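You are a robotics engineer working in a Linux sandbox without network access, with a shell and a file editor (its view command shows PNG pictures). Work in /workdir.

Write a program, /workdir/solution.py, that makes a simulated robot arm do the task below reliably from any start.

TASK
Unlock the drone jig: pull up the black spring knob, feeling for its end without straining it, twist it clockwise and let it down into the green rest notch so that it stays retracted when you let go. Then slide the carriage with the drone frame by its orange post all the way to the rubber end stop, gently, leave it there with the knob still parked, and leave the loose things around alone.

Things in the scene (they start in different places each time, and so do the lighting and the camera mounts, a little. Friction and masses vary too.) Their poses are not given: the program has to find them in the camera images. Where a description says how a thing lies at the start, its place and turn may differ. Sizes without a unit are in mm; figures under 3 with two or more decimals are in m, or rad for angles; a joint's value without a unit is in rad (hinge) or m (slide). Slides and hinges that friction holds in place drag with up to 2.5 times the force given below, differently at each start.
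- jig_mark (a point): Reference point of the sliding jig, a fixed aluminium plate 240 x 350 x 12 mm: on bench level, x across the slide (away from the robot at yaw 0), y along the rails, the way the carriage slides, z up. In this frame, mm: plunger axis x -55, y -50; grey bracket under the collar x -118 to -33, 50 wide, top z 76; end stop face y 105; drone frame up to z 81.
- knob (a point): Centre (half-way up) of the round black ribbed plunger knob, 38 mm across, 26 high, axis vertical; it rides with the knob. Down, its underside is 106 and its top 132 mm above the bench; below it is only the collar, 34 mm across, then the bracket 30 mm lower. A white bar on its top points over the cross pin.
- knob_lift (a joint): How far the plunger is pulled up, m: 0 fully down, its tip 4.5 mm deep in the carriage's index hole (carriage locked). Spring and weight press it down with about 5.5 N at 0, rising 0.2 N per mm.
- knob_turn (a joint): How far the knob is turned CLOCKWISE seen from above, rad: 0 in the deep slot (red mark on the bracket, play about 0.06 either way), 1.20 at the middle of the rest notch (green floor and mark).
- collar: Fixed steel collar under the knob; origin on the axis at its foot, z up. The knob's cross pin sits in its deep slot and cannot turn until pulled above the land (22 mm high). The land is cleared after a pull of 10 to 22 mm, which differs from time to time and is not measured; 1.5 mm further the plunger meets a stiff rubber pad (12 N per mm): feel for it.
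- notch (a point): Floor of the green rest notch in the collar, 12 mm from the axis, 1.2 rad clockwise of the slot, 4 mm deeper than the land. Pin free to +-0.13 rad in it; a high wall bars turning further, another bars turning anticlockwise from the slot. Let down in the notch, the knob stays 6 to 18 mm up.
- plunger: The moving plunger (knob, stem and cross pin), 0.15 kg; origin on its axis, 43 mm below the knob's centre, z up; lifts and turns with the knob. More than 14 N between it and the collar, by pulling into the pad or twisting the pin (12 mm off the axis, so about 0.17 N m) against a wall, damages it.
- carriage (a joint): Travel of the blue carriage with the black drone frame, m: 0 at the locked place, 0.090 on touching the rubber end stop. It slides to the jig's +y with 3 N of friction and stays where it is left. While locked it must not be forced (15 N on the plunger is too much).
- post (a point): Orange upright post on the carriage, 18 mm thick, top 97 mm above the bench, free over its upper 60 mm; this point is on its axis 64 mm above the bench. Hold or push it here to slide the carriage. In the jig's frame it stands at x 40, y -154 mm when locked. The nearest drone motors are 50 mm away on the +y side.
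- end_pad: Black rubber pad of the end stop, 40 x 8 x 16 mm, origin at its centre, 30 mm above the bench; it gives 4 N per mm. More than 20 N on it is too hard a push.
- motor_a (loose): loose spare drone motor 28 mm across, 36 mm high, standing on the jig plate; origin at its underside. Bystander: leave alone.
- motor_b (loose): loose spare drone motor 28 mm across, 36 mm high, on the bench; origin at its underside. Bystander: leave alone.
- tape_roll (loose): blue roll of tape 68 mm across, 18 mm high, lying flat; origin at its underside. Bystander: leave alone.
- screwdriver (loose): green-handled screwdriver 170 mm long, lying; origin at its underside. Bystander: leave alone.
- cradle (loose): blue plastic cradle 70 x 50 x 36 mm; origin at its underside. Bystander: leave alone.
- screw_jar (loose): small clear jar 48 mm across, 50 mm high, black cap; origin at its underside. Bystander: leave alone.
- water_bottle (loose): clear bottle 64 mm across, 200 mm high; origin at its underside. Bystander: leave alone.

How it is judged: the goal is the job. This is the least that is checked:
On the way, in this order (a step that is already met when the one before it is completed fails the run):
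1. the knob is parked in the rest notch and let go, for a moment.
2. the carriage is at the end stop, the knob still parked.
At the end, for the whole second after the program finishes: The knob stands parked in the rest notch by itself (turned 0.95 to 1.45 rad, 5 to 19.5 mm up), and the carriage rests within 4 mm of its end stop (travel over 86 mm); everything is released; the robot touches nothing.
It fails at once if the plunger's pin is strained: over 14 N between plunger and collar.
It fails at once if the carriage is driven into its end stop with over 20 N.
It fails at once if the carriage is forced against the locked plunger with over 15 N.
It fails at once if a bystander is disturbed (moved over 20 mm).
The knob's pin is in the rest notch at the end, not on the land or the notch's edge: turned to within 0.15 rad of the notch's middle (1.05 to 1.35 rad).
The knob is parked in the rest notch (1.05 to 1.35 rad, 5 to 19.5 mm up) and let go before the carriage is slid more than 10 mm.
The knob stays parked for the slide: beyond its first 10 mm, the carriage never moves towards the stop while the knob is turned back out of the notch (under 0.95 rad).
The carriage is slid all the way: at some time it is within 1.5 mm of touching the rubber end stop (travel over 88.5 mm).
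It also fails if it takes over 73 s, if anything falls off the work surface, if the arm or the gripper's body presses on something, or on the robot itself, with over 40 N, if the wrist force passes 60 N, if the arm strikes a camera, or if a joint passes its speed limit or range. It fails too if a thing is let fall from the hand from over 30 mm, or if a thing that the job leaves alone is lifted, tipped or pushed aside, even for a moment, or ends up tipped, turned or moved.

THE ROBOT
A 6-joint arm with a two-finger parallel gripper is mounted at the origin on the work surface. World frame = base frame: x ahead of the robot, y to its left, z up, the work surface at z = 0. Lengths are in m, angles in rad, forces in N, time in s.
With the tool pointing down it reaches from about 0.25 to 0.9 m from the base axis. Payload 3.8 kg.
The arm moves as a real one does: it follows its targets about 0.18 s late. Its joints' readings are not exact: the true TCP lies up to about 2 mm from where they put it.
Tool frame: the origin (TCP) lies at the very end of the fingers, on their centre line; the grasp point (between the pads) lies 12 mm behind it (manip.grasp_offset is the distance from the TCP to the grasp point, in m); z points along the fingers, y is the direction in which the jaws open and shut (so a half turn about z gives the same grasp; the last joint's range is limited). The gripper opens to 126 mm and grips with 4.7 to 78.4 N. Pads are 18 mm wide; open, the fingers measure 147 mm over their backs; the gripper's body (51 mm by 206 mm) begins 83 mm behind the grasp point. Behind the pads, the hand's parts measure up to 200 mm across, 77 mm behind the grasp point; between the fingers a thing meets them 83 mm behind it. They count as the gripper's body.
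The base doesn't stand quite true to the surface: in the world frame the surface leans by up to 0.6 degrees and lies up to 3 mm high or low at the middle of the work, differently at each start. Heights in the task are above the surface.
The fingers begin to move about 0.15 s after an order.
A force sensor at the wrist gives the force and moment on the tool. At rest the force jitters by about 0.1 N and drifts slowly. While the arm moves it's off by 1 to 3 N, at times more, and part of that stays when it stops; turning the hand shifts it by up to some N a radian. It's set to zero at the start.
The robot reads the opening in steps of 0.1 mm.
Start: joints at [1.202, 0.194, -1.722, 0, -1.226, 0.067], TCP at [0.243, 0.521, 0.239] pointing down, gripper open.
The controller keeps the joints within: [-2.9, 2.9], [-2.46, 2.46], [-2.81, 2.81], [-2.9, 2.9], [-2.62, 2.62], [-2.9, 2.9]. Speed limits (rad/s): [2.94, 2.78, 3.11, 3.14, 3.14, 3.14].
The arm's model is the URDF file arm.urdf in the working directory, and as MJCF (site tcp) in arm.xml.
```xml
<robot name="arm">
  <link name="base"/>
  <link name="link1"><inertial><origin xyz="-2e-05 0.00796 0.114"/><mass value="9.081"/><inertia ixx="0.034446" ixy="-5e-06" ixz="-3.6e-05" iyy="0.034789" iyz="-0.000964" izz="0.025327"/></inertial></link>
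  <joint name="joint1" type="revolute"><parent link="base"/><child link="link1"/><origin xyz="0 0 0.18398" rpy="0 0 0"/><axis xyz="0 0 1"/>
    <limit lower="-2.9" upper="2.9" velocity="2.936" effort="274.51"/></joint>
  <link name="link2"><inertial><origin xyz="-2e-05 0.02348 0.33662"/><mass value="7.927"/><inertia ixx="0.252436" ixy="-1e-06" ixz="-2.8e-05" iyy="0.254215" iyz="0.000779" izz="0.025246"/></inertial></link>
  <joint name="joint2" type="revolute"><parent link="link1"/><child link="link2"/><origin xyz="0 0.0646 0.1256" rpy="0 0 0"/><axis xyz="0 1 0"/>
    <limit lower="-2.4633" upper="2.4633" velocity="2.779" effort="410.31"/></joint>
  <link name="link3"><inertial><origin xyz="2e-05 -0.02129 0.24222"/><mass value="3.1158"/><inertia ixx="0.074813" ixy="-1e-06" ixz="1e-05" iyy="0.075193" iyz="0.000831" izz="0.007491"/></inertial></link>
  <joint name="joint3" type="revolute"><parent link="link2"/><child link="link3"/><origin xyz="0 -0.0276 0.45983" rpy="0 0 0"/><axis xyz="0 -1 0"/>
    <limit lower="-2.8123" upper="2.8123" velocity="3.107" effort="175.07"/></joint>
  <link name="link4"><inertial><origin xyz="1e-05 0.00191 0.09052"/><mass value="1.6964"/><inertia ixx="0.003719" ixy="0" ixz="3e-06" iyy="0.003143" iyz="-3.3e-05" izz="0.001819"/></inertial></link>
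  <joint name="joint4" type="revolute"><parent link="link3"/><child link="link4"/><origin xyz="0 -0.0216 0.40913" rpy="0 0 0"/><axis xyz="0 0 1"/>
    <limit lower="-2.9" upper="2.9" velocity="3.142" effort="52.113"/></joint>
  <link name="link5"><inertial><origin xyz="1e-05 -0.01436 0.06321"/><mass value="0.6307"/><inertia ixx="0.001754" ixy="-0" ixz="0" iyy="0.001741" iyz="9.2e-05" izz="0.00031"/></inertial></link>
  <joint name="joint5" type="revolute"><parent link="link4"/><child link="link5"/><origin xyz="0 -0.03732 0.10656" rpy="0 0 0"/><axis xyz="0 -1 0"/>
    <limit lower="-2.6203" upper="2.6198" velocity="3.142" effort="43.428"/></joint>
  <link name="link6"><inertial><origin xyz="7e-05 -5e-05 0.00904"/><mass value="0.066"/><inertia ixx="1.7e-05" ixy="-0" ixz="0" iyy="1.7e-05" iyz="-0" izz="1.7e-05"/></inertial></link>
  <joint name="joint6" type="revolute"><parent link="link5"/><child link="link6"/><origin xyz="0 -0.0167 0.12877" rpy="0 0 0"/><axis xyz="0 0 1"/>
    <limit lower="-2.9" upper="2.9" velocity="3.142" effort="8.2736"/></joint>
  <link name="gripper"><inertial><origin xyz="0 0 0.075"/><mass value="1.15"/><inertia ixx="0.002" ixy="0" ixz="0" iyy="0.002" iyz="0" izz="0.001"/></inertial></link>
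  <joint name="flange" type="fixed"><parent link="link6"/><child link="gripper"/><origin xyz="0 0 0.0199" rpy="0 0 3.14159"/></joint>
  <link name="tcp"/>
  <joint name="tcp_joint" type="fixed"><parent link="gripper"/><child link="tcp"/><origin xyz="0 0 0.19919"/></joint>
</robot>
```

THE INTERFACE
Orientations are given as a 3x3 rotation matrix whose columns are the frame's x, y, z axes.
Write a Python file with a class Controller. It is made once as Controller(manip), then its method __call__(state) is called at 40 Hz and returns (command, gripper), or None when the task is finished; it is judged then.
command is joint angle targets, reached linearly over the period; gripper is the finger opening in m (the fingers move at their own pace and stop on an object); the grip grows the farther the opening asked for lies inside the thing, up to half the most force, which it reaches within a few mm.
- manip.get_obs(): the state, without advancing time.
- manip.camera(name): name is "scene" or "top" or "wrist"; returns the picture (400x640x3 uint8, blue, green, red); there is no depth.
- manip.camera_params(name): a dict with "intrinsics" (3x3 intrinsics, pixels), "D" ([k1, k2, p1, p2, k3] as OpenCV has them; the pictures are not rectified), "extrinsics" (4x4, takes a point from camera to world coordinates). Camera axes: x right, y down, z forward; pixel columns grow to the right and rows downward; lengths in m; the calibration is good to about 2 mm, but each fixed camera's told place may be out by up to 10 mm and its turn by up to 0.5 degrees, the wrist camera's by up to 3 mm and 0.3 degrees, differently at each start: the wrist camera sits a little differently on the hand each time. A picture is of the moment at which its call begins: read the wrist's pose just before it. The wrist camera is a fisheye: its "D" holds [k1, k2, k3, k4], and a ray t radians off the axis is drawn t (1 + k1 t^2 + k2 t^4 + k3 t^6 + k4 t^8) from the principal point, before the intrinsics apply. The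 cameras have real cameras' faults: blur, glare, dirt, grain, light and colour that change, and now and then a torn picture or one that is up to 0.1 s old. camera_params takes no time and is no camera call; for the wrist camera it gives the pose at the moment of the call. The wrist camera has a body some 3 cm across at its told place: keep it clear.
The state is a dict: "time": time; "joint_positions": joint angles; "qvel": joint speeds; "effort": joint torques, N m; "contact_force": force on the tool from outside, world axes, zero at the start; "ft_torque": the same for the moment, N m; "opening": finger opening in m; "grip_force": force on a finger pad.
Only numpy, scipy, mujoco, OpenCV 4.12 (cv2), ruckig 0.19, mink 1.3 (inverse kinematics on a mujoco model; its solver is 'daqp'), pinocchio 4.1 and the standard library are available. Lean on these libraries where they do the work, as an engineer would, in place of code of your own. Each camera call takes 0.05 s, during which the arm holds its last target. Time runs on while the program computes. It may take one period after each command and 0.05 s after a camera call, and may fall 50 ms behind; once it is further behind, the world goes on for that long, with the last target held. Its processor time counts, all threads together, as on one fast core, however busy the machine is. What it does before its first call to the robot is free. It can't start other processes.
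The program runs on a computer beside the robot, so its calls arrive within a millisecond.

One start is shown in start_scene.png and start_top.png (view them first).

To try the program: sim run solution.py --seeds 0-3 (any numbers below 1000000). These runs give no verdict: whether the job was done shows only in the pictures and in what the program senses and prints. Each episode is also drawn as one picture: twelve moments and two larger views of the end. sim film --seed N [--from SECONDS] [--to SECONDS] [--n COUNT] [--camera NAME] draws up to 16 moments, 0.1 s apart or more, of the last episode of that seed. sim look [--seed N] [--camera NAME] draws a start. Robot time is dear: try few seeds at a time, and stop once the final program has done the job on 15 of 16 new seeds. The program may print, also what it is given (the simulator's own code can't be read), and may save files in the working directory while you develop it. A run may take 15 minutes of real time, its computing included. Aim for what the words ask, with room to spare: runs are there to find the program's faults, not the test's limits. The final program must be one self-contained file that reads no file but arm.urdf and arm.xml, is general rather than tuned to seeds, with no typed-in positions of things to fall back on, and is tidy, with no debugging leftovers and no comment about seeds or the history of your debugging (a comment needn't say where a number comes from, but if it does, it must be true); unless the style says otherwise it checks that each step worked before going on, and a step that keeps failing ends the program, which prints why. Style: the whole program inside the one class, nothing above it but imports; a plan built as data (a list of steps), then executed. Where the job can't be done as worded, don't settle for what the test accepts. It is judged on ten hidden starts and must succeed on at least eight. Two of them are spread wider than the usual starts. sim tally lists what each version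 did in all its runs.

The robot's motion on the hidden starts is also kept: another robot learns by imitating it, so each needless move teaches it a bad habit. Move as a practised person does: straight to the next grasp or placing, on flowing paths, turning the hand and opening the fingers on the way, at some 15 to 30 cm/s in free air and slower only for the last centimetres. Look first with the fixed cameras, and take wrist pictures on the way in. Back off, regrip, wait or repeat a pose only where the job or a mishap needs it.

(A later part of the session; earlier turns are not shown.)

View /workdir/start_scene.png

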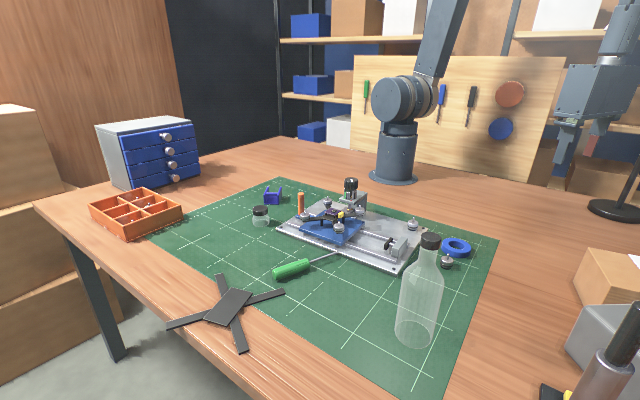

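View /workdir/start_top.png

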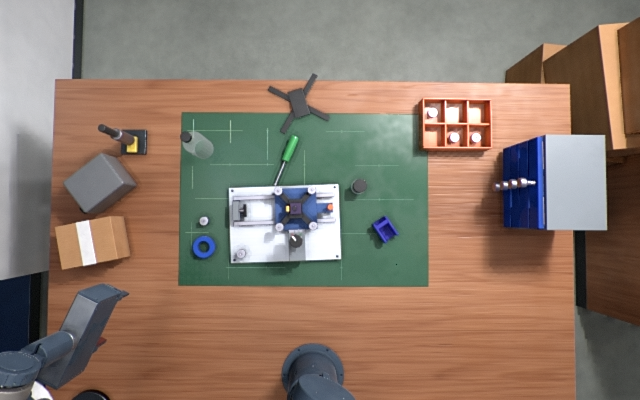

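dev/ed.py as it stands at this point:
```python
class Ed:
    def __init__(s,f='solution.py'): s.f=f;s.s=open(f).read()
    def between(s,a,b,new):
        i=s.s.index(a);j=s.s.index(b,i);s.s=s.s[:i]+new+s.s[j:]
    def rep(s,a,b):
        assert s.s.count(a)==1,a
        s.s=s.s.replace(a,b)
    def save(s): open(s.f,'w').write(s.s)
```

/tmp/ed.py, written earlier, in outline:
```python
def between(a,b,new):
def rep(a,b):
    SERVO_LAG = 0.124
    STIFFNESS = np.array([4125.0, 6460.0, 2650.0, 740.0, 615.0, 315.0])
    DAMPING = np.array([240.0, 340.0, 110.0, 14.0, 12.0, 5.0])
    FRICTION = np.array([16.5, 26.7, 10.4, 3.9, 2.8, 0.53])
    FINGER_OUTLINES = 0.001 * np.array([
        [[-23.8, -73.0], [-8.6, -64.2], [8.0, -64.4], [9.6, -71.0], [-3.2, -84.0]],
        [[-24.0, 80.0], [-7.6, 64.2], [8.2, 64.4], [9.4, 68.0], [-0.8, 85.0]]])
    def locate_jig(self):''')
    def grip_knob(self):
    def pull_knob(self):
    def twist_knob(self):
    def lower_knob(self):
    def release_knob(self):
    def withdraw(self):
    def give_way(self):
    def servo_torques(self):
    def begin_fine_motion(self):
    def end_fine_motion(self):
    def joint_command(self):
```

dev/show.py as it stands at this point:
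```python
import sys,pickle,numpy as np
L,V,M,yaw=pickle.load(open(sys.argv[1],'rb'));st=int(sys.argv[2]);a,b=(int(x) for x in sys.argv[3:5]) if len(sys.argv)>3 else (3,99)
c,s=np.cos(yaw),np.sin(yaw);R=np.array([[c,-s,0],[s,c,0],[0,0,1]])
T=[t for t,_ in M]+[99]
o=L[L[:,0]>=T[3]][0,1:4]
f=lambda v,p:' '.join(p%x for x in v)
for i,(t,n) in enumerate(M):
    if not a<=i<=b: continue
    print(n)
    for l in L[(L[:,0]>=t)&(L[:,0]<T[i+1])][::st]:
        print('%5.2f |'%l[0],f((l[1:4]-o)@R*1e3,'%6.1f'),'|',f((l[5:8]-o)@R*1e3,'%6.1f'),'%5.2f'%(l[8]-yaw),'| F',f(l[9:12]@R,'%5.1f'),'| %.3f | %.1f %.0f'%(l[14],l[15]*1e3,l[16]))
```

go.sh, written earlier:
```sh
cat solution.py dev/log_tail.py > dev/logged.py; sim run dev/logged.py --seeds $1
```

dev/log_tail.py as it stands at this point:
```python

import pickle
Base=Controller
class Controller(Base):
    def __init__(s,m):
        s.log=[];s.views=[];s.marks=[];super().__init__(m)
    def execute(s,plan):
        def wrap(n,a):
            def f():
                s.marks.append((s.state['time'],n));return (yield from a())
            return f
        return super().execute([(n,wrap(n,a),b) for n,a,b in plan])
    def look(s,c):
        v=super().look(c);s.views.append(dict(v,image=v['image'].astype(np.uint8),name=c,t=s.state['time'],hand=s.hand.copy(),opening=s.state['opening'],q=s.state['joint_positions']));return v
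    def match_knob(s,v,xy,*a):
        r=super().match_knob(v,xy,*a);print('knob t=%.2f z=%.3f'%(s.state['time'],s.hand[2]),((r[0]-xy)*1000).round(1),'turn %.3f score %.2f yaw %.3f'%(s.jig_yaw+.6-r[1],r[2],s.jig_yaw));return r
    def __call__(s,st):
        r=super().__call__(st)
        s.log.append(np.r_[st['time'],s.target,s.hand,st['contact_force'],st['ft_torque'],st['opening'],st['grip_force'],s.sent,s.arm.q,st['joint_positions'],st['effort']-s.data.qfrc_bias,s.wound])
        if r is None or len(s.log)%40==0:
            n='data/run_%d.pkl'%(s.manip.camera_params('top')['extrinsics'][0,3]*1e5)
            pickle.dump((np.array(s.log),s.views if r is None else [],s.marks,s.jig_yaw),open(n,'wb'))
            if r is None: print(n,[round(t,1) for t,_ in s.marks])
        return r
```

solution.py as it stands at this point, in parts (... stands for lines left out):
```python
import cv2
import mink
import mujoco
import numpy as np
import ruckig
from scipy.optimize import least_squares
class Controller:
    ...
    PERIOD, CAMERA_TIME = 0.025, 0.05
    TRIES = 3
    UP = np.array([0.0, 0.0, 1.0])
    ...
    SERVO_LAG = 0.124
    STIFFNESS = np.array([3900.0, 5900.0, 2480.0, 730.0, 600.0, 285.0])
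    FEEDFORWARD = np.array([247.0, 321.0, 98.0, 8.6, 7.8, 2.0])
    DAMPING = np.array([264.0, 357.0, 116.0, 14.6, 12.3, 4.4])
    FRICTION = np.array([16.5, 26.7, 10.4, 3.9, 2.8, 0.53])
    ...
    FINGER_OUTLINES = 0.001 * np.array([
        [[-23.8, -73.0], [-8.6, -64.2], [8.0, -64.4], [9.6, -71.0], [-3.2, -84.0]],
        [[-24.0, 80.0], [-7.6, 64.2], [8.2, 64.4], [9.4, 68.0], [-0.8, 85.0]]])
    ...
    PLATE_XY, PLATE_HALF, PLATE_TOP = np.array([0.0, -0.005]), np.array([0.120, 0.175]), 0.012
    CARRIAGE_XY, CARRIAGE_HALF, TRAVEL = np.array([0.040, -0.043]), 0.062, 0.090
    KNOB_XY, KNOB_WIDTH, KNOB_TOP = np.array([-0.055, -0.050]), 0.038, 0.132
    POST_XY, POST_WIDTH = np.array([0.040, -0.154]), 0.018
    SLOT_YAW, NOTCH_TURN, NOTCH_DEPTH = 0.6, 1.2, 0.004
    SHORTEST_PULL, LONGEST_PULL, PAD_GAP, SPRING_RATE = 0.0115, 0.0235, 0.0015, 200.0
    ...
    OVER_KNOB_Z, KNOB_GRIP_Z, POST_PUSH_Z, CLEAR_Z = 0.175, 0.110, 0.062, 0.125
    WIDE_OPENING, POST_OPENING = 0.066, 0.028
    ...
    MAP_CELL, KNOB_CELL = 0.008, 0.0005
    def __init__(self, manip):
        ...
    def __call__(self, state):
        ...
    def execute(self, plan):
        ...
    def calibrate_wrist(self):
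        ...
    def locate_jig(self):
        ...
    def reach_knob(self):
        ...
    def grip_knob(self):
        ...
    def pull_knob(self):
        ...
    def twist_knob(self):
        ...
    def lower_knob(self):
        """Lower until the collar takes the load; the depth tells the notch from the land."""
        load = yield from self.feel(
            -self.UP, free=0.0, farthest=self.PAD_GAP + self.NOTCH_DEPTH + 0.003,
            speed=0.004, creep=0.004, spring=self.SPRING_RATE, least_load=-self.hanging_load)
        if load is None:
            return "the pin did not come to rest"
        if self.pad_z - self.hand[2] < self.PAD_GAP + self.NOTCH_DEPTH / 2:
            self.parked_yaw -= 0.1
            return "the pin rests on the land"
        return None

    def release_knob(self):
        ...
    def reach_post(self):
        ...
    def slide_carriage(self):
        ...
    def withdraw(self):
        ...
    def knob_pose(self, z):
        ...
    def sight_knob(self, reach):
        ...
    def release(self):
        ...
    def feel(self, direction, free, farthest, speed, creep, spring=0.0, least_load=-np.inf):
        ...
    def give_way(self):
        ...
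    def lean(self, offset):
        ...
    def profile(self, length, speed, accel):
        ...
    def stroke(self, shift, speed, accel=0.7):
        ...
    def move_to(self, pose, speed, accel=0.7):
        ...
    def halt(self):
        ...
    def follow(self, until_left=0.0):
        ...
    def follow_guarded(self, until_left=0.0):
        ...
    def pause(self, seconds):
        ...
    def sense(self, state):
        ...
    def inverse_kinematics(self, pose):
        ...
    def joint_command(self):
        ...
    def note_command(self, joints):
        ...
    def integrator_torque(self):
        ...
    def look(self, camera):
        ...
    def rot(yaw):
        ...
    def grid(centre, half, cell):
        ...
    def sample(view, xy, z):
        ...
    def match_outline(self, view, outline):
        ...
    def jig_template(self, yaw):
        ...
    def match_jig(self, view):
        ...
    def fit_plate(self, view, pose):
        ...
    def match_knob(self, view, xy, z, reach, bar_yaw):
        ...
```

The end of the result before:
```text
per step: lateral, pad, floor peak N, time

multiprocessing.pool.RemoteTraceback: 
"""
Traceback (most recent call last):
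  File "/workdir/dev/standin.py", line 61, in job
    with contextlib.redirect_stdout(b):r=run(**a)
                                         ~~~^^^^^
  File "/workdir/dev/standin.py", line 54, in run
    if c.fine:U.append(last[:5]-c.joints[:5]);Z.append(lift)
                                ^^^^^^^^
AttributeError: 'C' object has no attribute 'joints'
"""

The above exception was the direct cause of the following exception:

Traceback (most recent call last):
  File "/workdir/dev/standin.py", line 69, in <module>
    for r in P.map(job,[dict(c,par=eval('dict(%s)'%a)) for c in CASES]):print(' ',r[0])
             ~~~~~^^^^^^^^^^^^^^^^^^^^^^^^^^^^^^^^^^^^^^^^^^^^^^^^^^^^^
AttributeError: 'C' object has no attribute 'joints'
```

```bash
cd /workdir; sed -i 's/c\.joints/c.arm.q/g' dev/standin.py; OMP_NUM_THREADS=1 python dev/standin.py ""
python - <<'E'
import sys;sys.path.insert(0,'dev')
from ed import Ed
e=Ed('dev/log_tail.py')
e.rep("            if r is None: print(n,[round(t,1) for t,_ in s.marks])\n","""            if r is None: print(n,[round(t,1) for t,_ in s.marks],'cam',(s.camera_error[:2]*1e3).round(1),[v['name'][0] for v in s.views]);s.summary()
""")
e.s+='''    def summary(s):
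        L=np.array(s.log);T=[t for t,_ in s.marks]+[99];o=[]
        for i,(t,n) in enumerate(s.marks):
            S=L[(L[:,0]>=t)&(L[:,0]<T[i+1])]
            if i<3 or not len(S) or s.free_force is None:continue
            F=S[:,9:12]-s.free_force;z=(S[:,7]-s.grip_z)*1e3
            if 'knob' in n:o.append('%s lat %.0f Fz %.1f..%.1f z %.1f..%.1f'%(n.split()[0],np.linalg.norm(F[:,:2],axis=1).max(),F[:,2].min(),F[:,2].max(),z.min(),z.max())+(' tq %.2f dxy %.1f'%((S[:,14]-S[0,14]).max(),np.linalg.norm(S[-1,5:7]-S[0,5:7])*1e3) if 'twist' in n else ''))
            if 'post' in n:o.append('post dF %.1f'%np.linalg.norm(F-F[0],axis=1).max())
            if 'slide' in n:
                A=L[L[:,0]>=t];f=-(A[:,9:11]-A[0,9:11])@s.rot(s.jig_yaw)[:,1];y=((A[:,5:7]-s.knob_xy)@s.rot(s.jig_yaw)[:,1]+.104-.005)*1e3
                o.append('slide drag %.1f peak %.1f touch at %.1f'%(np.median(f[len(S)-20:len(S)-8]),f.max(),y[len(S)]))
        print('hang %.1f | '%(s.hanging_load or 0)+' | '.join(o))
'''
e.save()
E
```

```text
per step: lateral, pad, floor peak N, time

  off(1, 0.6) pad0.013 frz0.15 fr0.8 grip 13 0 10 1.1s | pull 9 4 0 1.9s | twist 11 5 0 1.9s | let 9 0 5 1.5s | leave 2 0 7 0.2s jit 554 zx 2.0
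  off(1, 0.6) pad0.013 frz0.15 fr1.15 grip 18 0 6 1.1s | pull 12 4 0 2.0s | twist 15 5 0 1.9s | let 8 0 6 1.8s | leave 8 0 9 0.2s jit 434 zx 1.1
  off(1, 0.6) pad0.013 frz0 fr0.8 grip 13 0 10 1.1s | pull 6 4 0 1.9s | twist 12 6 0 1.9s | let 4 0 6 1.6s | leave 2 0 9 0.2s jit 454 zx 1.4
  off(1, 0.6) pad0.013 frz0 fr1.15 grip 9 0 6 1.1s | pull 10 4 0 2.1s | twist 18 5 0 1.9s | let 5 0 6 1.8s | leave 5 0 8 0.2s jit 411 zx 1.1
  off(1, 0.6) pad0.013 frz9 fr0.8 grip 13 0 9 1.1s | pull 7 4 0 1.9s | twist 11 6 0 1.9s | let 8 0 9 1.5s | leave 3 0 12 0.2s jit 620 zx 3.2
  off(1, 0.6) pad0.013 frz9 fr1.15 grip 18 0 6 1.1s | pull 10 4 0 2.0s | twist 14 5 0 1.9s | let 4 0 7 1.8s | leave 4 0 9 0.2s jit 510 zx 1.0
  off(0, 0) pad0.0115 frz0.15 fr1.0 grip 7 0 7 1.1s | pull 7 4 1 1.6s | twist 8 6 0 1.9s | let 5 0 6 1.7s | leave 3 0 10 0.2s jit 403 zx 1.2
  off(2.2, 0) pad0.0115 frz0.15 fr1.0 grip 14 0 6 1.1s | pull 5 4 0 1.6s | twist 20 6 0 1.9s | let 17 0 4 1.7s | leave 16 0 10 0.2s jit 917 zx 2.3
  off(-2.2, 0.7) pad0.0115 frz0.15 fr1.0 grip 10 0 10 1.1s | pull 5 4 0 1.7s | twist 14 5 0 1.9s | let 8 0 5 1.7s | leave 3 0 7 0.2s jit 446 zx 1.7
  off(1.5, -0.7) pad0.0115 frz0.15 fr1.0 grip 12 0 8 1.1s | pull 7 4 0 1.7s | twist 13 5 0 1.9s | let 8 0 7 1.7s | leave 8 0 14 0.2s jit 430 zx 1.2
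  off(-1.5, 0) pad0.0115 frz0.15 fr1.0 grip 16 0 6 1.1s | pull 18 4 0 1.6s | twist 17 6 0 1.9s | let 17 0 7 1.6s | leave 14 0 10 0.2s jit 1119 zx 1.5
  off(0.6, 0.3) pad0.0115 frz0.15 fr1.0 grip 14 0 8 1.1s | pull 12 4 1 1.5s | twist 12 5 0 1.9s | let 8 0 6 1.7s | leave 4 0 11 0.2s jit 472 zx 1.1
```

```bash
cd /workdir; python - <<'E'
import sys;sys.path.insert(0,'dev')
from ed import Ed
e=Ed();e.rep("""            return "the pin did not come to rest"
""","""            return "the pin did not come to rest"
        self.target[2] += 0.0007
""");e.save()
E
OMP_NUM_THREADS=1 python dev/standin.py "" | cut -d'|' -f4-; sh dev/go.sh 0-1; sh dev/go.sh 11;  python dev/show.py data/run_48515.pkl 3 3 7
```

```text
per step: lateral, pad, floor peak N, time

 let 9 0 5 1.5s | leave 2 0 7 0.2s jit 577 zx 2.0
 let 8 0 6 1.8s | leave 8 0 9 0.2s jit 454 zx 1.0
 let 4 0 6 1.6s | leave 3 0 9 0.2s jit 478 zx 1.4
 let 5 0 6 1.8s | leave 5 0 8 0.2s jit 427 zx 1.1
 let 8 0 9 1.5s | leave 4 0 12 0.2s jit 648 zx 3.2
 let 4 0 7 1.8s | leave 4 0 8 0.2s jit 529 zx 1.0
 let 5 0 6 1.7s | leave 3 0 9 0.2s jit 422 zx 1.1
 let 17 0 4 1.7s | leave 16 0 8 0.2s jit 940 zx 2.2
 let 8 0 5 1.7s | leave 3 0 7 0.2s jit 468 zx 1.7
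 let 8 0 7 1.7s | leave 8 0 13 0.2s jit 449 zx 1.2
 let 17 0 7 1.6s | leave 14 0 10 0.2s jit 1143 zx 1.5
 let 8 0 6 1.7s | leave 5 0 10 0.2s jit 487 zx 1.1
seed 0: ran (18.31 s, 0.06 s of it while the program computed)
  peaks (forces smoothed over 0.04 s; joint_speed as a share of its limit): {'wrist_N': 17.0, 'joint_speed': 0.29}
  printed:
    knob t=2.06 z=0.183 [3.  0.5] turn -0.060 score 0.85 yaw -0.537
    knob t=3.38 z=0.110 [-0.5 -1. ] turn -0.080 score 0.96 yaw -0.534
    knob t=11.51 z=0.124 [ 0.  -0.5] turn 1.180 score 0.92 yaw -0.528
    Done: the knob is parked and the carriage is at its end stop.
    data/run_48515.pkl [0.0, 0.0, 0.0, 3.2, 4.4, 7.6, 9.5, 11.3, 11.5, 13.4, 16.0] cam [-2.2  2.9] ['w', 't', 'w', 'w', 'w']
    hang 10.0 | grip lat 14 Fz -0.4..6.3 z -0.4..2.3 | pull lat 14 Fz -12.5..1.7 z -0.3..20.0 | twist lat 10 Fz -14.7..-8.7 z 19.3..20.2 tq 0.01 dxy 0.6 | let lat 6 Fz -9.8..-5.0 z 14.1..19.4 | leave lat 6 Fz -3.2..0.3 z 13.9..14.0 | post dF 1.4 | slide drag 5.3 peak 9.5 touch at 90.9
seed 1: ran (18.81 s, 0.06 s of it while the program computed)
  peaks (forces smoothed over 0.04 s; joint_speed as a share of its limit): {'wrist_N': 17.9, 'joint_speed': 0.28}
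  printed:
    knob t=2.58 z=0.177 [ 19.5 -11.5] turn 0.040 score 0.98 yaw -0.729
    knob t=3.91 z=0.111 [-1.  -0.5] turn 0.040 score 0.92 yaw -0.729
    knob t=11.91 z=0.124 [ 1.  -0.5] turn 1.220 score 0.97 yaw -0.725
    Done: the knob is parked and the carriage is at its end stop.
    data/run_47286.pkl [0.0, 0.0, 0.0, 3.8, 4.9, 8.1, 10.0, 11.7, 11.9, 13.8, 16.5] cam [-1.2 -0.1] ['w', 't', 'w', 'w', 'w']
    hang 9.6 | grip lat 19 Fz -2.3..1.1 z -0.1..2.7 | pull lat 19 Fz -12.6..-3.4 z -0.0..19.8 | twist lat 10 Fz -14.7..-8.8 z 19.0..20.0 tq 0.01 dxy 0.5 | let lat 5 Fz -9.5..-5.4 z 13.9..19.0 | leave lat 5 Fz -4.3..0.3 z 13.8..14.1 | post dF 1.6 | slide drag 7.5 peak 11.3 touch at 89.9
seed 0 drawn, picture: /workdir/pics/film_11_0.png
seed 1 drawn, picture: /workdir/pics/film_11_1.png
2 run
seed 11: ran (18.07 s, 0.1 s of it while the program computed)
  peaks (forces smoothed over 0.04 s; joint_speed as a share of its limit): {'wrist_N': 17.03, 'joint_speed': 0.28}
  printed:
    knob t=2.83 z=0.178 [7.5 5. ] turn 0.040 score 0.83 yaw -0.766
    knob t=4.15 z=0.110 [0.  0.5] turn 0.060 score 0.64 yaw -0.772
    knob t=4.30 z=0.110 [0.  0.5] turn 0.060 score 0.59 yaw -0.772
    knob t=4.45 z=0.110 [0.  0.5] turn 0.040 score 0.58 yaw -0.772
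    knob t=11.28 z=0.118 [0.5 0.5] turn 1.240 score 0.83 yaw -0.772
    Done: the knob is parked and the carriage is at its end stop.
    data/run_46443.pkl [0.0, 0.0, 0.0, 4.0, 5.5, 7.4, 9.3, 11.0, 11.3, 13.2, 15.8] cam [-2.1  3. ] ['w', 't', 's', 'w', 'w', 'w', 'w', 'w']
    hang 8.4 | grip lat 16 Fz -2.6..0.2 z 0.0..2.2 | pull lat 16 Fz -11.9..-2.8 z 0.1..13.6 | twist lat 16 Fz -13.7..-7.4 z 12.8..13.8 tq 0.11 dxy 2.5 | let lat 8 Fz -8.1..-3.6 z 7.6..12.8 | leave lat 8 Fz -2.9..1.2 z 7.4..7.6 | post dF 1.9 | slide drag 4.8 peak 12.8 touch at 90.8
seed 11 drawn, picture: /workdir/pics/film_12_11.png
1 run
grip the knob
 3.23 |    0.0    0.0    0.0 |   -0.2   -0.3    2.4  1.19 | F   1.4   0.0  -0.5 | -0.010 | 66.1 0
 3.31 |    0.0    0.0    0.0 |   -0.2   -0.2    0.9  1.19 | F   1.3   0.1  -0.4 | -0.001 | 66.1 0
 3.38 |    0.1   -0.8    0.0 |   -0.0    0.0    0.5  1.19 | F   1.1   0.1  -0.2 | -0.008 | 66.1 0
 3.51 |    0.0   -2.0    0.0 |    0.2    0.2    0.4  1.19 | F   1.1   0.2  -0.0 | -0.006 | 49.9 0
 3.58 |    0.1   -2.2    0.0 |   -0.1   -0.1    0.2  1.19 | F   1.2   0.1  -0.2 | -0.009 | 46.8 0
 3.66 |    0.4   -1.7    0.0 |   -0.4   -0.9    0.3  1.20 | F   1.1  -0.1  -0.3 | -0.002 | 45.6 0
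 3.73 |    0.4   -1.1    0.0 |   -0.2   -1.5    0.3  1.19 | F   1.4   0.3  -0.4 | -0.007 | 44.6 0
 3.81 |    0.3   -0.8    0.0 |   -0.1   -1.5    0.3  1.19 | F   1.1   0.1  -0.3 | -0.011 | 43.8 0
 3.88 |    0.2   -0.8    0.0 |    0.0   -1.3    0.4  1.19 | F   1.2   0.0  -0.2 | -0.008 | 42.9 0
 3.96 |   -0.1   -1.2    0.0 |    0.5   -0.7    0.6  1.19 | F   1.2   0.3   0.0 | -0.004 | 41.9 0
 4.03 |   -0.3   -1.5    0.0 |    0.5   -0.6    0.6  1.19 | F   0.9   0.2  -0.1 | -0.010 | 41.0 0
 4.11 |   -0.4   -1.6    0.0 |    0.5   -0.6    0.6  1.19 | F   1.1   0.5   0.1 | -0.011 | 40.2 0
 4.18 |   -0.1   -1.3    0.0 |    0.1   -1.2    0.1  1.19 | F   1.2   0.2  -0.1 | -0.007 | 39.2 0
 4.26 |   -0.4   -1.5    1.1 |   -0.3   -1.7   -0.3  1.19 | F  -3.9   3.3   4.1 | -0.036 | 38.3 3
 4.33 |   -1.0   -1.3    1.1 |   -0.4   -1.7   -0.2  1.19 | F -11.6   6.5   5.7 | -0.041 | 37.6 18
pull the knob up
 4.36 |   -1.1   -1.3    1.2 |   -0.4   -1.7   -0.2  1.19 | F -11.1   7.0   1.6 | -0.043 | 37.5 28
 4.43 |   -1.1   -1.3    1.5 |   -0.5   -1.6   -0.1  1.20 | F  -6.8   4.2  -5.7 | -0.031 | 37.3 39
 4.51 |   -0.8   -1.5    2.2 |   -0.7   -1.5    0.2  1.20 | F   4.2  -1.6  -5.8 | 0.013 | 37.3 39
 4.58 |   -0.6   -1.5    3.2 |   -0.7   -1.6    0.7  1.19 | F   6.3   0.2  -6.1 | 0.016 | 37.3 39
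 4.66 |   -0.4   -1.5    4.3 |   -0.7   -1.6    1.5  1.19 | F   7.3   1.5  -6.1 | 0.008 | 37.3 39
 4.73 |   -0.4   -1.5    5.4 |   -0.7   -1.6    2.3  1.19 | F   6.7   0.6  -6.2 | 0.017 | 37.3 39
 4.81 |   -0.4   -1.5    6.6 |   -0.7   -1.6    3.0  1.19 | F   6.7   0.4  -6.6 | 0.015 | 37.3 39
 4.88 |   -0.4   -1.5    7.7 |   -0.7   -1.6    3.9  1.19 | F   7.1   0.6  -6.7 | 0.014 | 37.3 39
 4.96 |   -0.4   -1.5    8.8 |   -0.7   -1.6    5.0  1.19 | F   7.0   0.4  -7.0 | 0.012 | 37.3 39
 5.03 |   -0.4   -1.6    9.8 |   -0.7   -1.6    6.2  1.19 | F   7.2   0.0  -7.2 | 0.012 | 37.3 39
 5.11 |   -0.4   -1.6   10.6 |   -0.7   -1.6    7.2  1.19 | F   7.1  -0.3  -7.3 | 0.016 | 37.3 39
 5.18 |   -0.4   -1.6   11.2 |   -0.7   -1.6    8.2  1.19 | F   7.5  -0.4  -7.5 | 0.021 | 37.3 39
 5.26 |   -0.3   -1.6   11.6 |   -0.7   -1.6    8.9  1.19 | F   7.7  -0.3  -7.4 | 0.017 | 37.3 39
 5.33 |   -0.3   -1.6   12.0 |   -0.7   -1.6    9.5  1.19 | F   7.7  -0.1  -7.8 | 0.015 | 37.3 39
 5.41 |   -0.3   -1.6   12.4 |   -0.7   -1.6    9.9  1.19 | F   7.7  -0.1  -7.9 | 0.019 | 37.3 39
 5.48 |   -0.3   -1.6   12.7 |   -0.7   -1.6   10.2  1.19 | F   8.0  -0.1  -7.9 | 0.014 | 37.3 39
 5.56 |   -0.3   -1.6   13.1 |   -0.7   -1.6   10.5  1.19 | F   8.1  -0.1  -7.9 | 0.007 | 37.3 39
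 5.63 |   -0.3   -1.6   13.5 |   -0.7   -1.6   10.9  1.19 | F   7.8  -0.3  -8.1 | 0.018 | 37.3 39
 5.71 |   -0.3   -1.6   13.9 |   -0.7   -1.6   11.3  1.19 | F   8.3  -0.4  -8.1 | 0.014 | 37.3 39
 5.78 |   -0.3   -1.6   14.2 |   -0.7   -1.6   11.7  1.19 | F   8.3  -0.3  -8.2 | 0.014 | 37.3 39
 5.86 |   -0.3   -1.6   14.6 |   -0.7   -1.6   12.1  1.19 | F   8.3  -0.1  -8.3 | 0.019 | 37.3 39
 5.93 |   -0.3   -1.6   15.0 |   -0.7   -1.6   12.4  1.19 | F   8.4  -0.1  -8.4 | 0.021 | 37.3 39
 6.01 |   -0.3   -1.6   15.4 |   -0.7   -1.6   12.8  1.19 | F   8.3  -0.2  -8.4 | 0.012 | 37.3 39
 6.08 |   -0.3   -1.6   15.7 |   -0.7   -1.6   13.2  1.19 | F   8.4  -0.0  -8.7 | 0.014 | 37.3 39
 6.16 |   -0.3   -1.6   16.1 |   -0.7   -1.6   13.5  1.19 | F   8.5  -0.1  -8.7 | 0.014 | 37.3 39
 6.23 |   -0.2   -1.6   16.5 |   -0.7   -1.6   13.9  1.19 | F   8.6  -0.4  -8.7 | 0.015 | 37.3 39
 6.31 |   -0.3   -1.6   16.9 |   -0.7   -1.6   14.3  1.19 | F   8.5  -0.4  -8.9 | 0.014 | 37.3 39
 6.38 |   -0.2   -1.6   17.2 |   -0.7   -1.6   14.6  1.19 | F   8.8  -0.3  -8.9 | 0.010 | 37.3 39
 6.46 |   -0.2   -1.6   17.6 |   -0.7   -1.6   15.0  1.19 | F   8.8  -0.4  -9.0 | 0.021 | 37.3 39
 6.53 |   -0.2   -1.6   18.0 |   -0.7   -1.6   15.4  1.19 | F   8.9  -0.5  -8.9 | 0.015 | 37.3 39
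 6.61 |   -0.2   -1.6   18.4 |   -0.7   -1.6   15.7  1.19 | F   8.8  -0.3  -9.1 | 0.018 | 37.3 39
 6.68 |   -0.2   -1.6   18.7 |   -0.7   -1.6   16.1  1.19 | F   9.1  -0.3  -9.1 | 0.020 | 37.3 39
 6.76 |   -0.2   -1.6   19.1 |   -0.7   -1.6   16.5  1.19 | F   8.9  -0.4  -9.1 | 0.014 | 37.3 39
 6.83 |   -0.2   -1.6   19.5 |   -0.7   -1.6   16.8  1.19 | F   8.8  -0.5  -9.3 | 0.020 | 37.3 39
 6.91 |   -0.2   -1.6   19.9 |   -0.7   -1.6   17.2  1.19 | F   8.8  -0.4  -9.3 | 0.015 | 37.3 39
 6.98 |   -0.2   -1.6   20.2 |   -0.7   -1.6   17.6  1.19 | F   9.0  -0.5  -9.3 | 0.024 | 37.3 39
 7.06 |   -0.2   -1.6   20.6 |   -0.7   -1.6   17.9  1.19 | F   9.1  -0.6  -9.5 | 0.012 | 37.3 39
 7.13 |   -0.2   -1.6   21.0 |   -0.7   -1.6   18.3  1.19 | F   9.0  -0.6  -9.5 | 0.017 | 37.3 39
 7.21 |   -0.2   -1.6   21.4 |   -0.7   -1.6   18.7  1.19 | F   9.2  -0.6  -9.6 | 0.010 | 37.3 39
 7.28 |   -0.2   -1.6   21.7 |   -0.7   -1.6   19.0  1.19 | F   9.5  -0.4  -9.7 | 0.013 | 37.3 39
 7.36 |   -0.2   -1.6   22.1 |   -0.7   -1.6   19.4  1.19 | F   9.6  -0.7  -9.9 | 0.018 | 37.3 39
 7.43 |   -0.2   -1.6   22.5 |   -0.7   -1.6   19.7  1.19 | F   9.7  -0.7  -9.9 | 0.009 | 37.3 39
 7.51 |   -0.1   -1.6   22.9 |   -0.7   -1.6   20.1  1.19 | F   9.9  -0.4 -11.8 | 0.010 | 37.3 39
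twist the knob
 7.56 |   -0.1   -1.6   19.2 |   -0.7   -1.6   20.2  1.19 | F  10.5   0.0 -13.4 | 0.014 | 37.3 39
 7.63 |   -0.1   -1.6   19.2 |   -0.7   -1.6   20.4  1.19 | F  10.6   0.2 -14.3 | 0.008 | 37.3 39
 7.71 |   -0.1   -1.6   19.2 |   -0.7   -1.6   20.1  1.19 | F   9.6  -0.6 -11.7 | 0.012 | 37.3 39
 7.78 |   -0.2   -1.7   19.2 |   -0.7   -1.5   19.5  1.19 | F   7.6  -2.6 -10.0 | 0.017 | 37.3 39
 7.86 |   -0.3   -1.7   19.2 |   -0.7   -1.5   19.5  1.18 | F   7.3  -3.2  -9.2 | 0.016 | 37.3 39
 7.93 |   -0.3   -1.7   19.2 |   -0.7   -1.5   19.5  1.17 | F   6.6  -2.7  -9.4 | 0.018 | 37.3 39
 8.01 |   -0.4   -1.7   19.2 |   -0.7   -1.5   19.5  1.14 | F   6.0  -3.0  -9.3 | 0.028 | 37.3 39
 8.08 |   -0.4   -1.7   19.2 |   -0.7   -1.5   19.5  1.10 | F   5.3  -2.0  -9.2 | 0.017 | 37.3 39
 8.16 |   -0.5   -1.6   19.2 |   -0.7   -1.5   19.5  1.05 | F   4.2  -1.9  -9.3 | 0.020 | 37.3 39
 8.23 |   -0.6   -1.6   19.2 |   -0.7   -1.5   19.4  1.00 | F   3.1  -1.0  -8.9 | 0.014 | 37.3 39
 8.31 |   -0.7   -1.5   19.2 |   -0.8   -1.5   19.4  0.93 | F   1.9  -0.3  -9.2 | 0.016 | 37.3 39
 8.38 |   -0.8   -1.5   19.2 |   -0.8   -1.5   19.4  0.87 | F   0.5   0.7  -9.0 | 0.011 | 37.3 39
 8.46 |   -0.8   -1.5   19.2 |   -0.8   -1.5   19.4  0.80 | F  -0.5   1.9  -9.2 | 0.008 | 37.3 39
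 8.53 |   -0.9   -1.4   19.2 |   -0.8   -1.5   19.4  0.74 | F  -1.6   3.4  -9.7 | -0.002 | 37.3 39
 8.61 |   -1.0   -1.3   19.2 |   -0.8   -1.4   19.4  0.67 | F  -2.2   3.6 -10.1 | 0.005 | 37.3 39
 8.68 |   -1.0   -1.2   19.2 |   -0.8   -1.4   19.5  0.60 | F  -3.3   4.9 -10.0 | -0.007 | 37.3 39
 8.76 |   -1.1   -1.1   19.2 |   -0.8   -1.4   19.5  0.53 | F  -3.7   6.7  -9.7 | -0.008 | 37.3 39
 8.83 |   -1.2   -0.9   19.2 |   -0.8   -1.4   19.5  0.47 | F  -5.2   7.1  -9.9 | -0.013 | 37.3 39
 8.91 |   -1.2   -0.9   19.2 |   -0.9   -1.3   19.5  0.40 | F  -2.5   5.3  -9.5 | -0.001 | 37.3 39
 8.98 |   -1.0   -1.1   19.2 |   -1.0   -1.2   19.5  0.33 | F   1.3   2.6  -9.2 | -0.001 | 37.3 39
 9.06 |   -1.0   -1.1   19.2 |   -1.0   -1.2   19.5  0.27 | F   1.1   2.9  -9.5 | -0.009 | 37.3 39
 9.13 |   -1.0   -1.1   19.2 |   -0.9   -1.1   19.5  0.20 | F   0.2   2.3  -9.4 | -0.014 | 37.3 39
 9.21 |   -1.0   -1.0   19.2 |   -0.9   -1.1   19.5  0.14 | F  -0.4   2.6  -9.9 | -0.021 | 37.3 39
 9.28 |   -1.0   -0.9   19.2 |   -0.9   -1.1   19.5  0.09 | F  -0.3   3.8  -9.5 | -0.024 | 37.3 39
 9.36 |   -1.0   -0.8   19.2 |   -0.9   -1.0   19.5  0.05 | F  -0.6   4.7  -9.8 | -0.028 | 37.3 39
 9.43 |   -1.0   -0.8   19.2 |   -0.9   -1.0   19.5  0.02 | F  -0.8   4.6  -9.5 | -0.019 | 37.3 39
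let the knob down
 9.51 |   -1.0   -0.8   19.2 |   -0.9   -1.0   19.5 -0.01 | F  -0.7   4.9  -9.9 | -0.036 | 37.3 39
 9.58 |   -1.0   -0.7   19.1 |   -0.9   -1.0   19.5 -0.02 | F  -0.7   4.9  -9.6 | -0.035 | 37.3 39
 9.66 |   -1.0   -0.7   19.0 |   -0.9   -1.0   19.5 -0.02 | F  -0.6   4.8  -9.6 | -0.035 | 37.3 39
 9.73 |   -1.0   -0.8   18.7 |   -0.9   -1.0   19.5 -0.03 | F  -1.7   3.1  -9.5 | -0.028 | 37.3 39
 9.81 |   -1.0   -0.8   18.4 |   -0.9   -1.0   19.5 -0.03 | F  -1.8   2.7  -9.4 | -0.030 | 37.3 39
 9.88 |   -1.0   -0.9   18.1 |   -0.9   -1.0   19.5 -0.03 | F  -2.2   2.1  -9.1 | -0.029 | 37.3 39
 9.96 |   -1.1   -0.9   17.8 |   -0.9   -0.9   19.4 -0.03 | F  -2.9   0.9  -8.9 | -0.032 | 37.3 39
10.03 |   -1.1   -0.9   17.5 |   -0.9   -1.0   19.2 -0.03 | F  -2.7   1.7  -9.2 | -0.032 | 37.3 39
10.11 |   -1.1   -0.9   17.2 |   -0.9   -1.0   18.8 -0.03 | F  -2.4   2.4  -8.9 | -0.027 | 37.3 39
10.18 |   -1.1   -0.8   16.9 |   -0.9   -1.0   18.4 -0.03 | F  -2.5   2.5  -9.0 | -0.032 | 37.3 39
10.26 |   -1.1   -0.9   16.6 |   -0.9   -1.0   18.0 -0.03 | F  -3.0   1.9  -8.9 | -0.036 | 37.3 39
10.33 |   -1.1   -0.9   16.3 |   -0.9   -0.9   17.7 -0.03 | F  -3.1   1.6  -8.9 | -0.039 | 37.3 39
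10.41 |   -1.1   -0.9   16.0 |   -0.9   -1.0   17.4 -0.03 | F  -3.1   2.2  -8.7 | -0.032 | 37.3 39
10.48 |   -1.1   -0.8   15.7 |   -0.9   -1.0   17.0 -0.03 | F  -2.4   3.0  -8.7 | -0.035 | 37.3 39
10.56 |   -1.1   -0.8   15.4 |   -0.9   -1.0   16.7 -0.03 | F  -2.7   2.9  -8.5 | -0.037 | 37.3 39
10.63 |   -1.1   -0.8   15.1 |   -0.9   -1.0   16.4 -0.03 | F  -2.8   2.4  -8.4 | -0.029 | 37.3 39
10.71 |   -1.1   -0.8   14.8 |   -0.9   -0.9   16.2 -0.03 | F  -3.3   1.9  -8.4 | -0.027 | 37.3 39
10.78 |   -1.1   -0.9   14.5 |   -0.9   -0.9   16.0 -0.03 | F  -3.6   1.5  -8.1 | -0.029 | 37.3 39
10.86 |   -1.1   -0.8   14.2 |   -0.9   -1.0   15.6 -0.03 | F  -3.0   2.7  -8.1 | -0.035 | 37.3 39
10.93 |   -1.1   -0.8   13.9 |   -0.9   -1.0   15.2 -0.03 | F  -2.7   3.0  -8.4 | -0.031 | 37.3 39
11.01 |   -1.1   -0.8   13.6 |   -0.9   -1.0   14.9 -0.03 | F  -2.9   2.8  -8.4 | -0.038 | 37.3 39
11.08 |   -1.1   -0.8   13.3 |   -0.9   -1.0   14.7 -0.03 | F  -3.3   2.2  -8.5 | -0.029 | 37.3 39
11.16 |   -1.1   -0.8   13.0 |   -0.9   -0.9   14.5 -0.03 | F  -4.0   1.7  -8.2 | -0.036 | 37.3 39
11.23 |   -1.2   -0.8   12.7 |   -0.9   -0.9   14.3 -0.03 | F  -4.3   2.0  -5.1 | -0.037 | 37.3 39
leave the knob parked
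11.26 |   -1.2   -0.8   14.9 |   -0.9   -0.9   14.2 -0.03 | F  -4.5   1.6  -3.3 | -0.034 | 37.3 39
11.33 |   -1.2   -0.8   14.9 |   -0.9   -0.9   14.1 -0.03 | F  -4.6   1.9  -2.0 | -0.037 | 37.3 39
11.41 |   -1.2   -0.8   14.9 |   -0.9   -0.9   14.1 -0.03 | F  -4.5   1.9  -2.0 | -0.033 | 37.3 39
11.48 |   -1.2   -0.8   14.9 |   -0.8   -1.0   14.1 -0.03 | F   3.7  -1.6  -0.7 | -0.041 | 46.5 0
```

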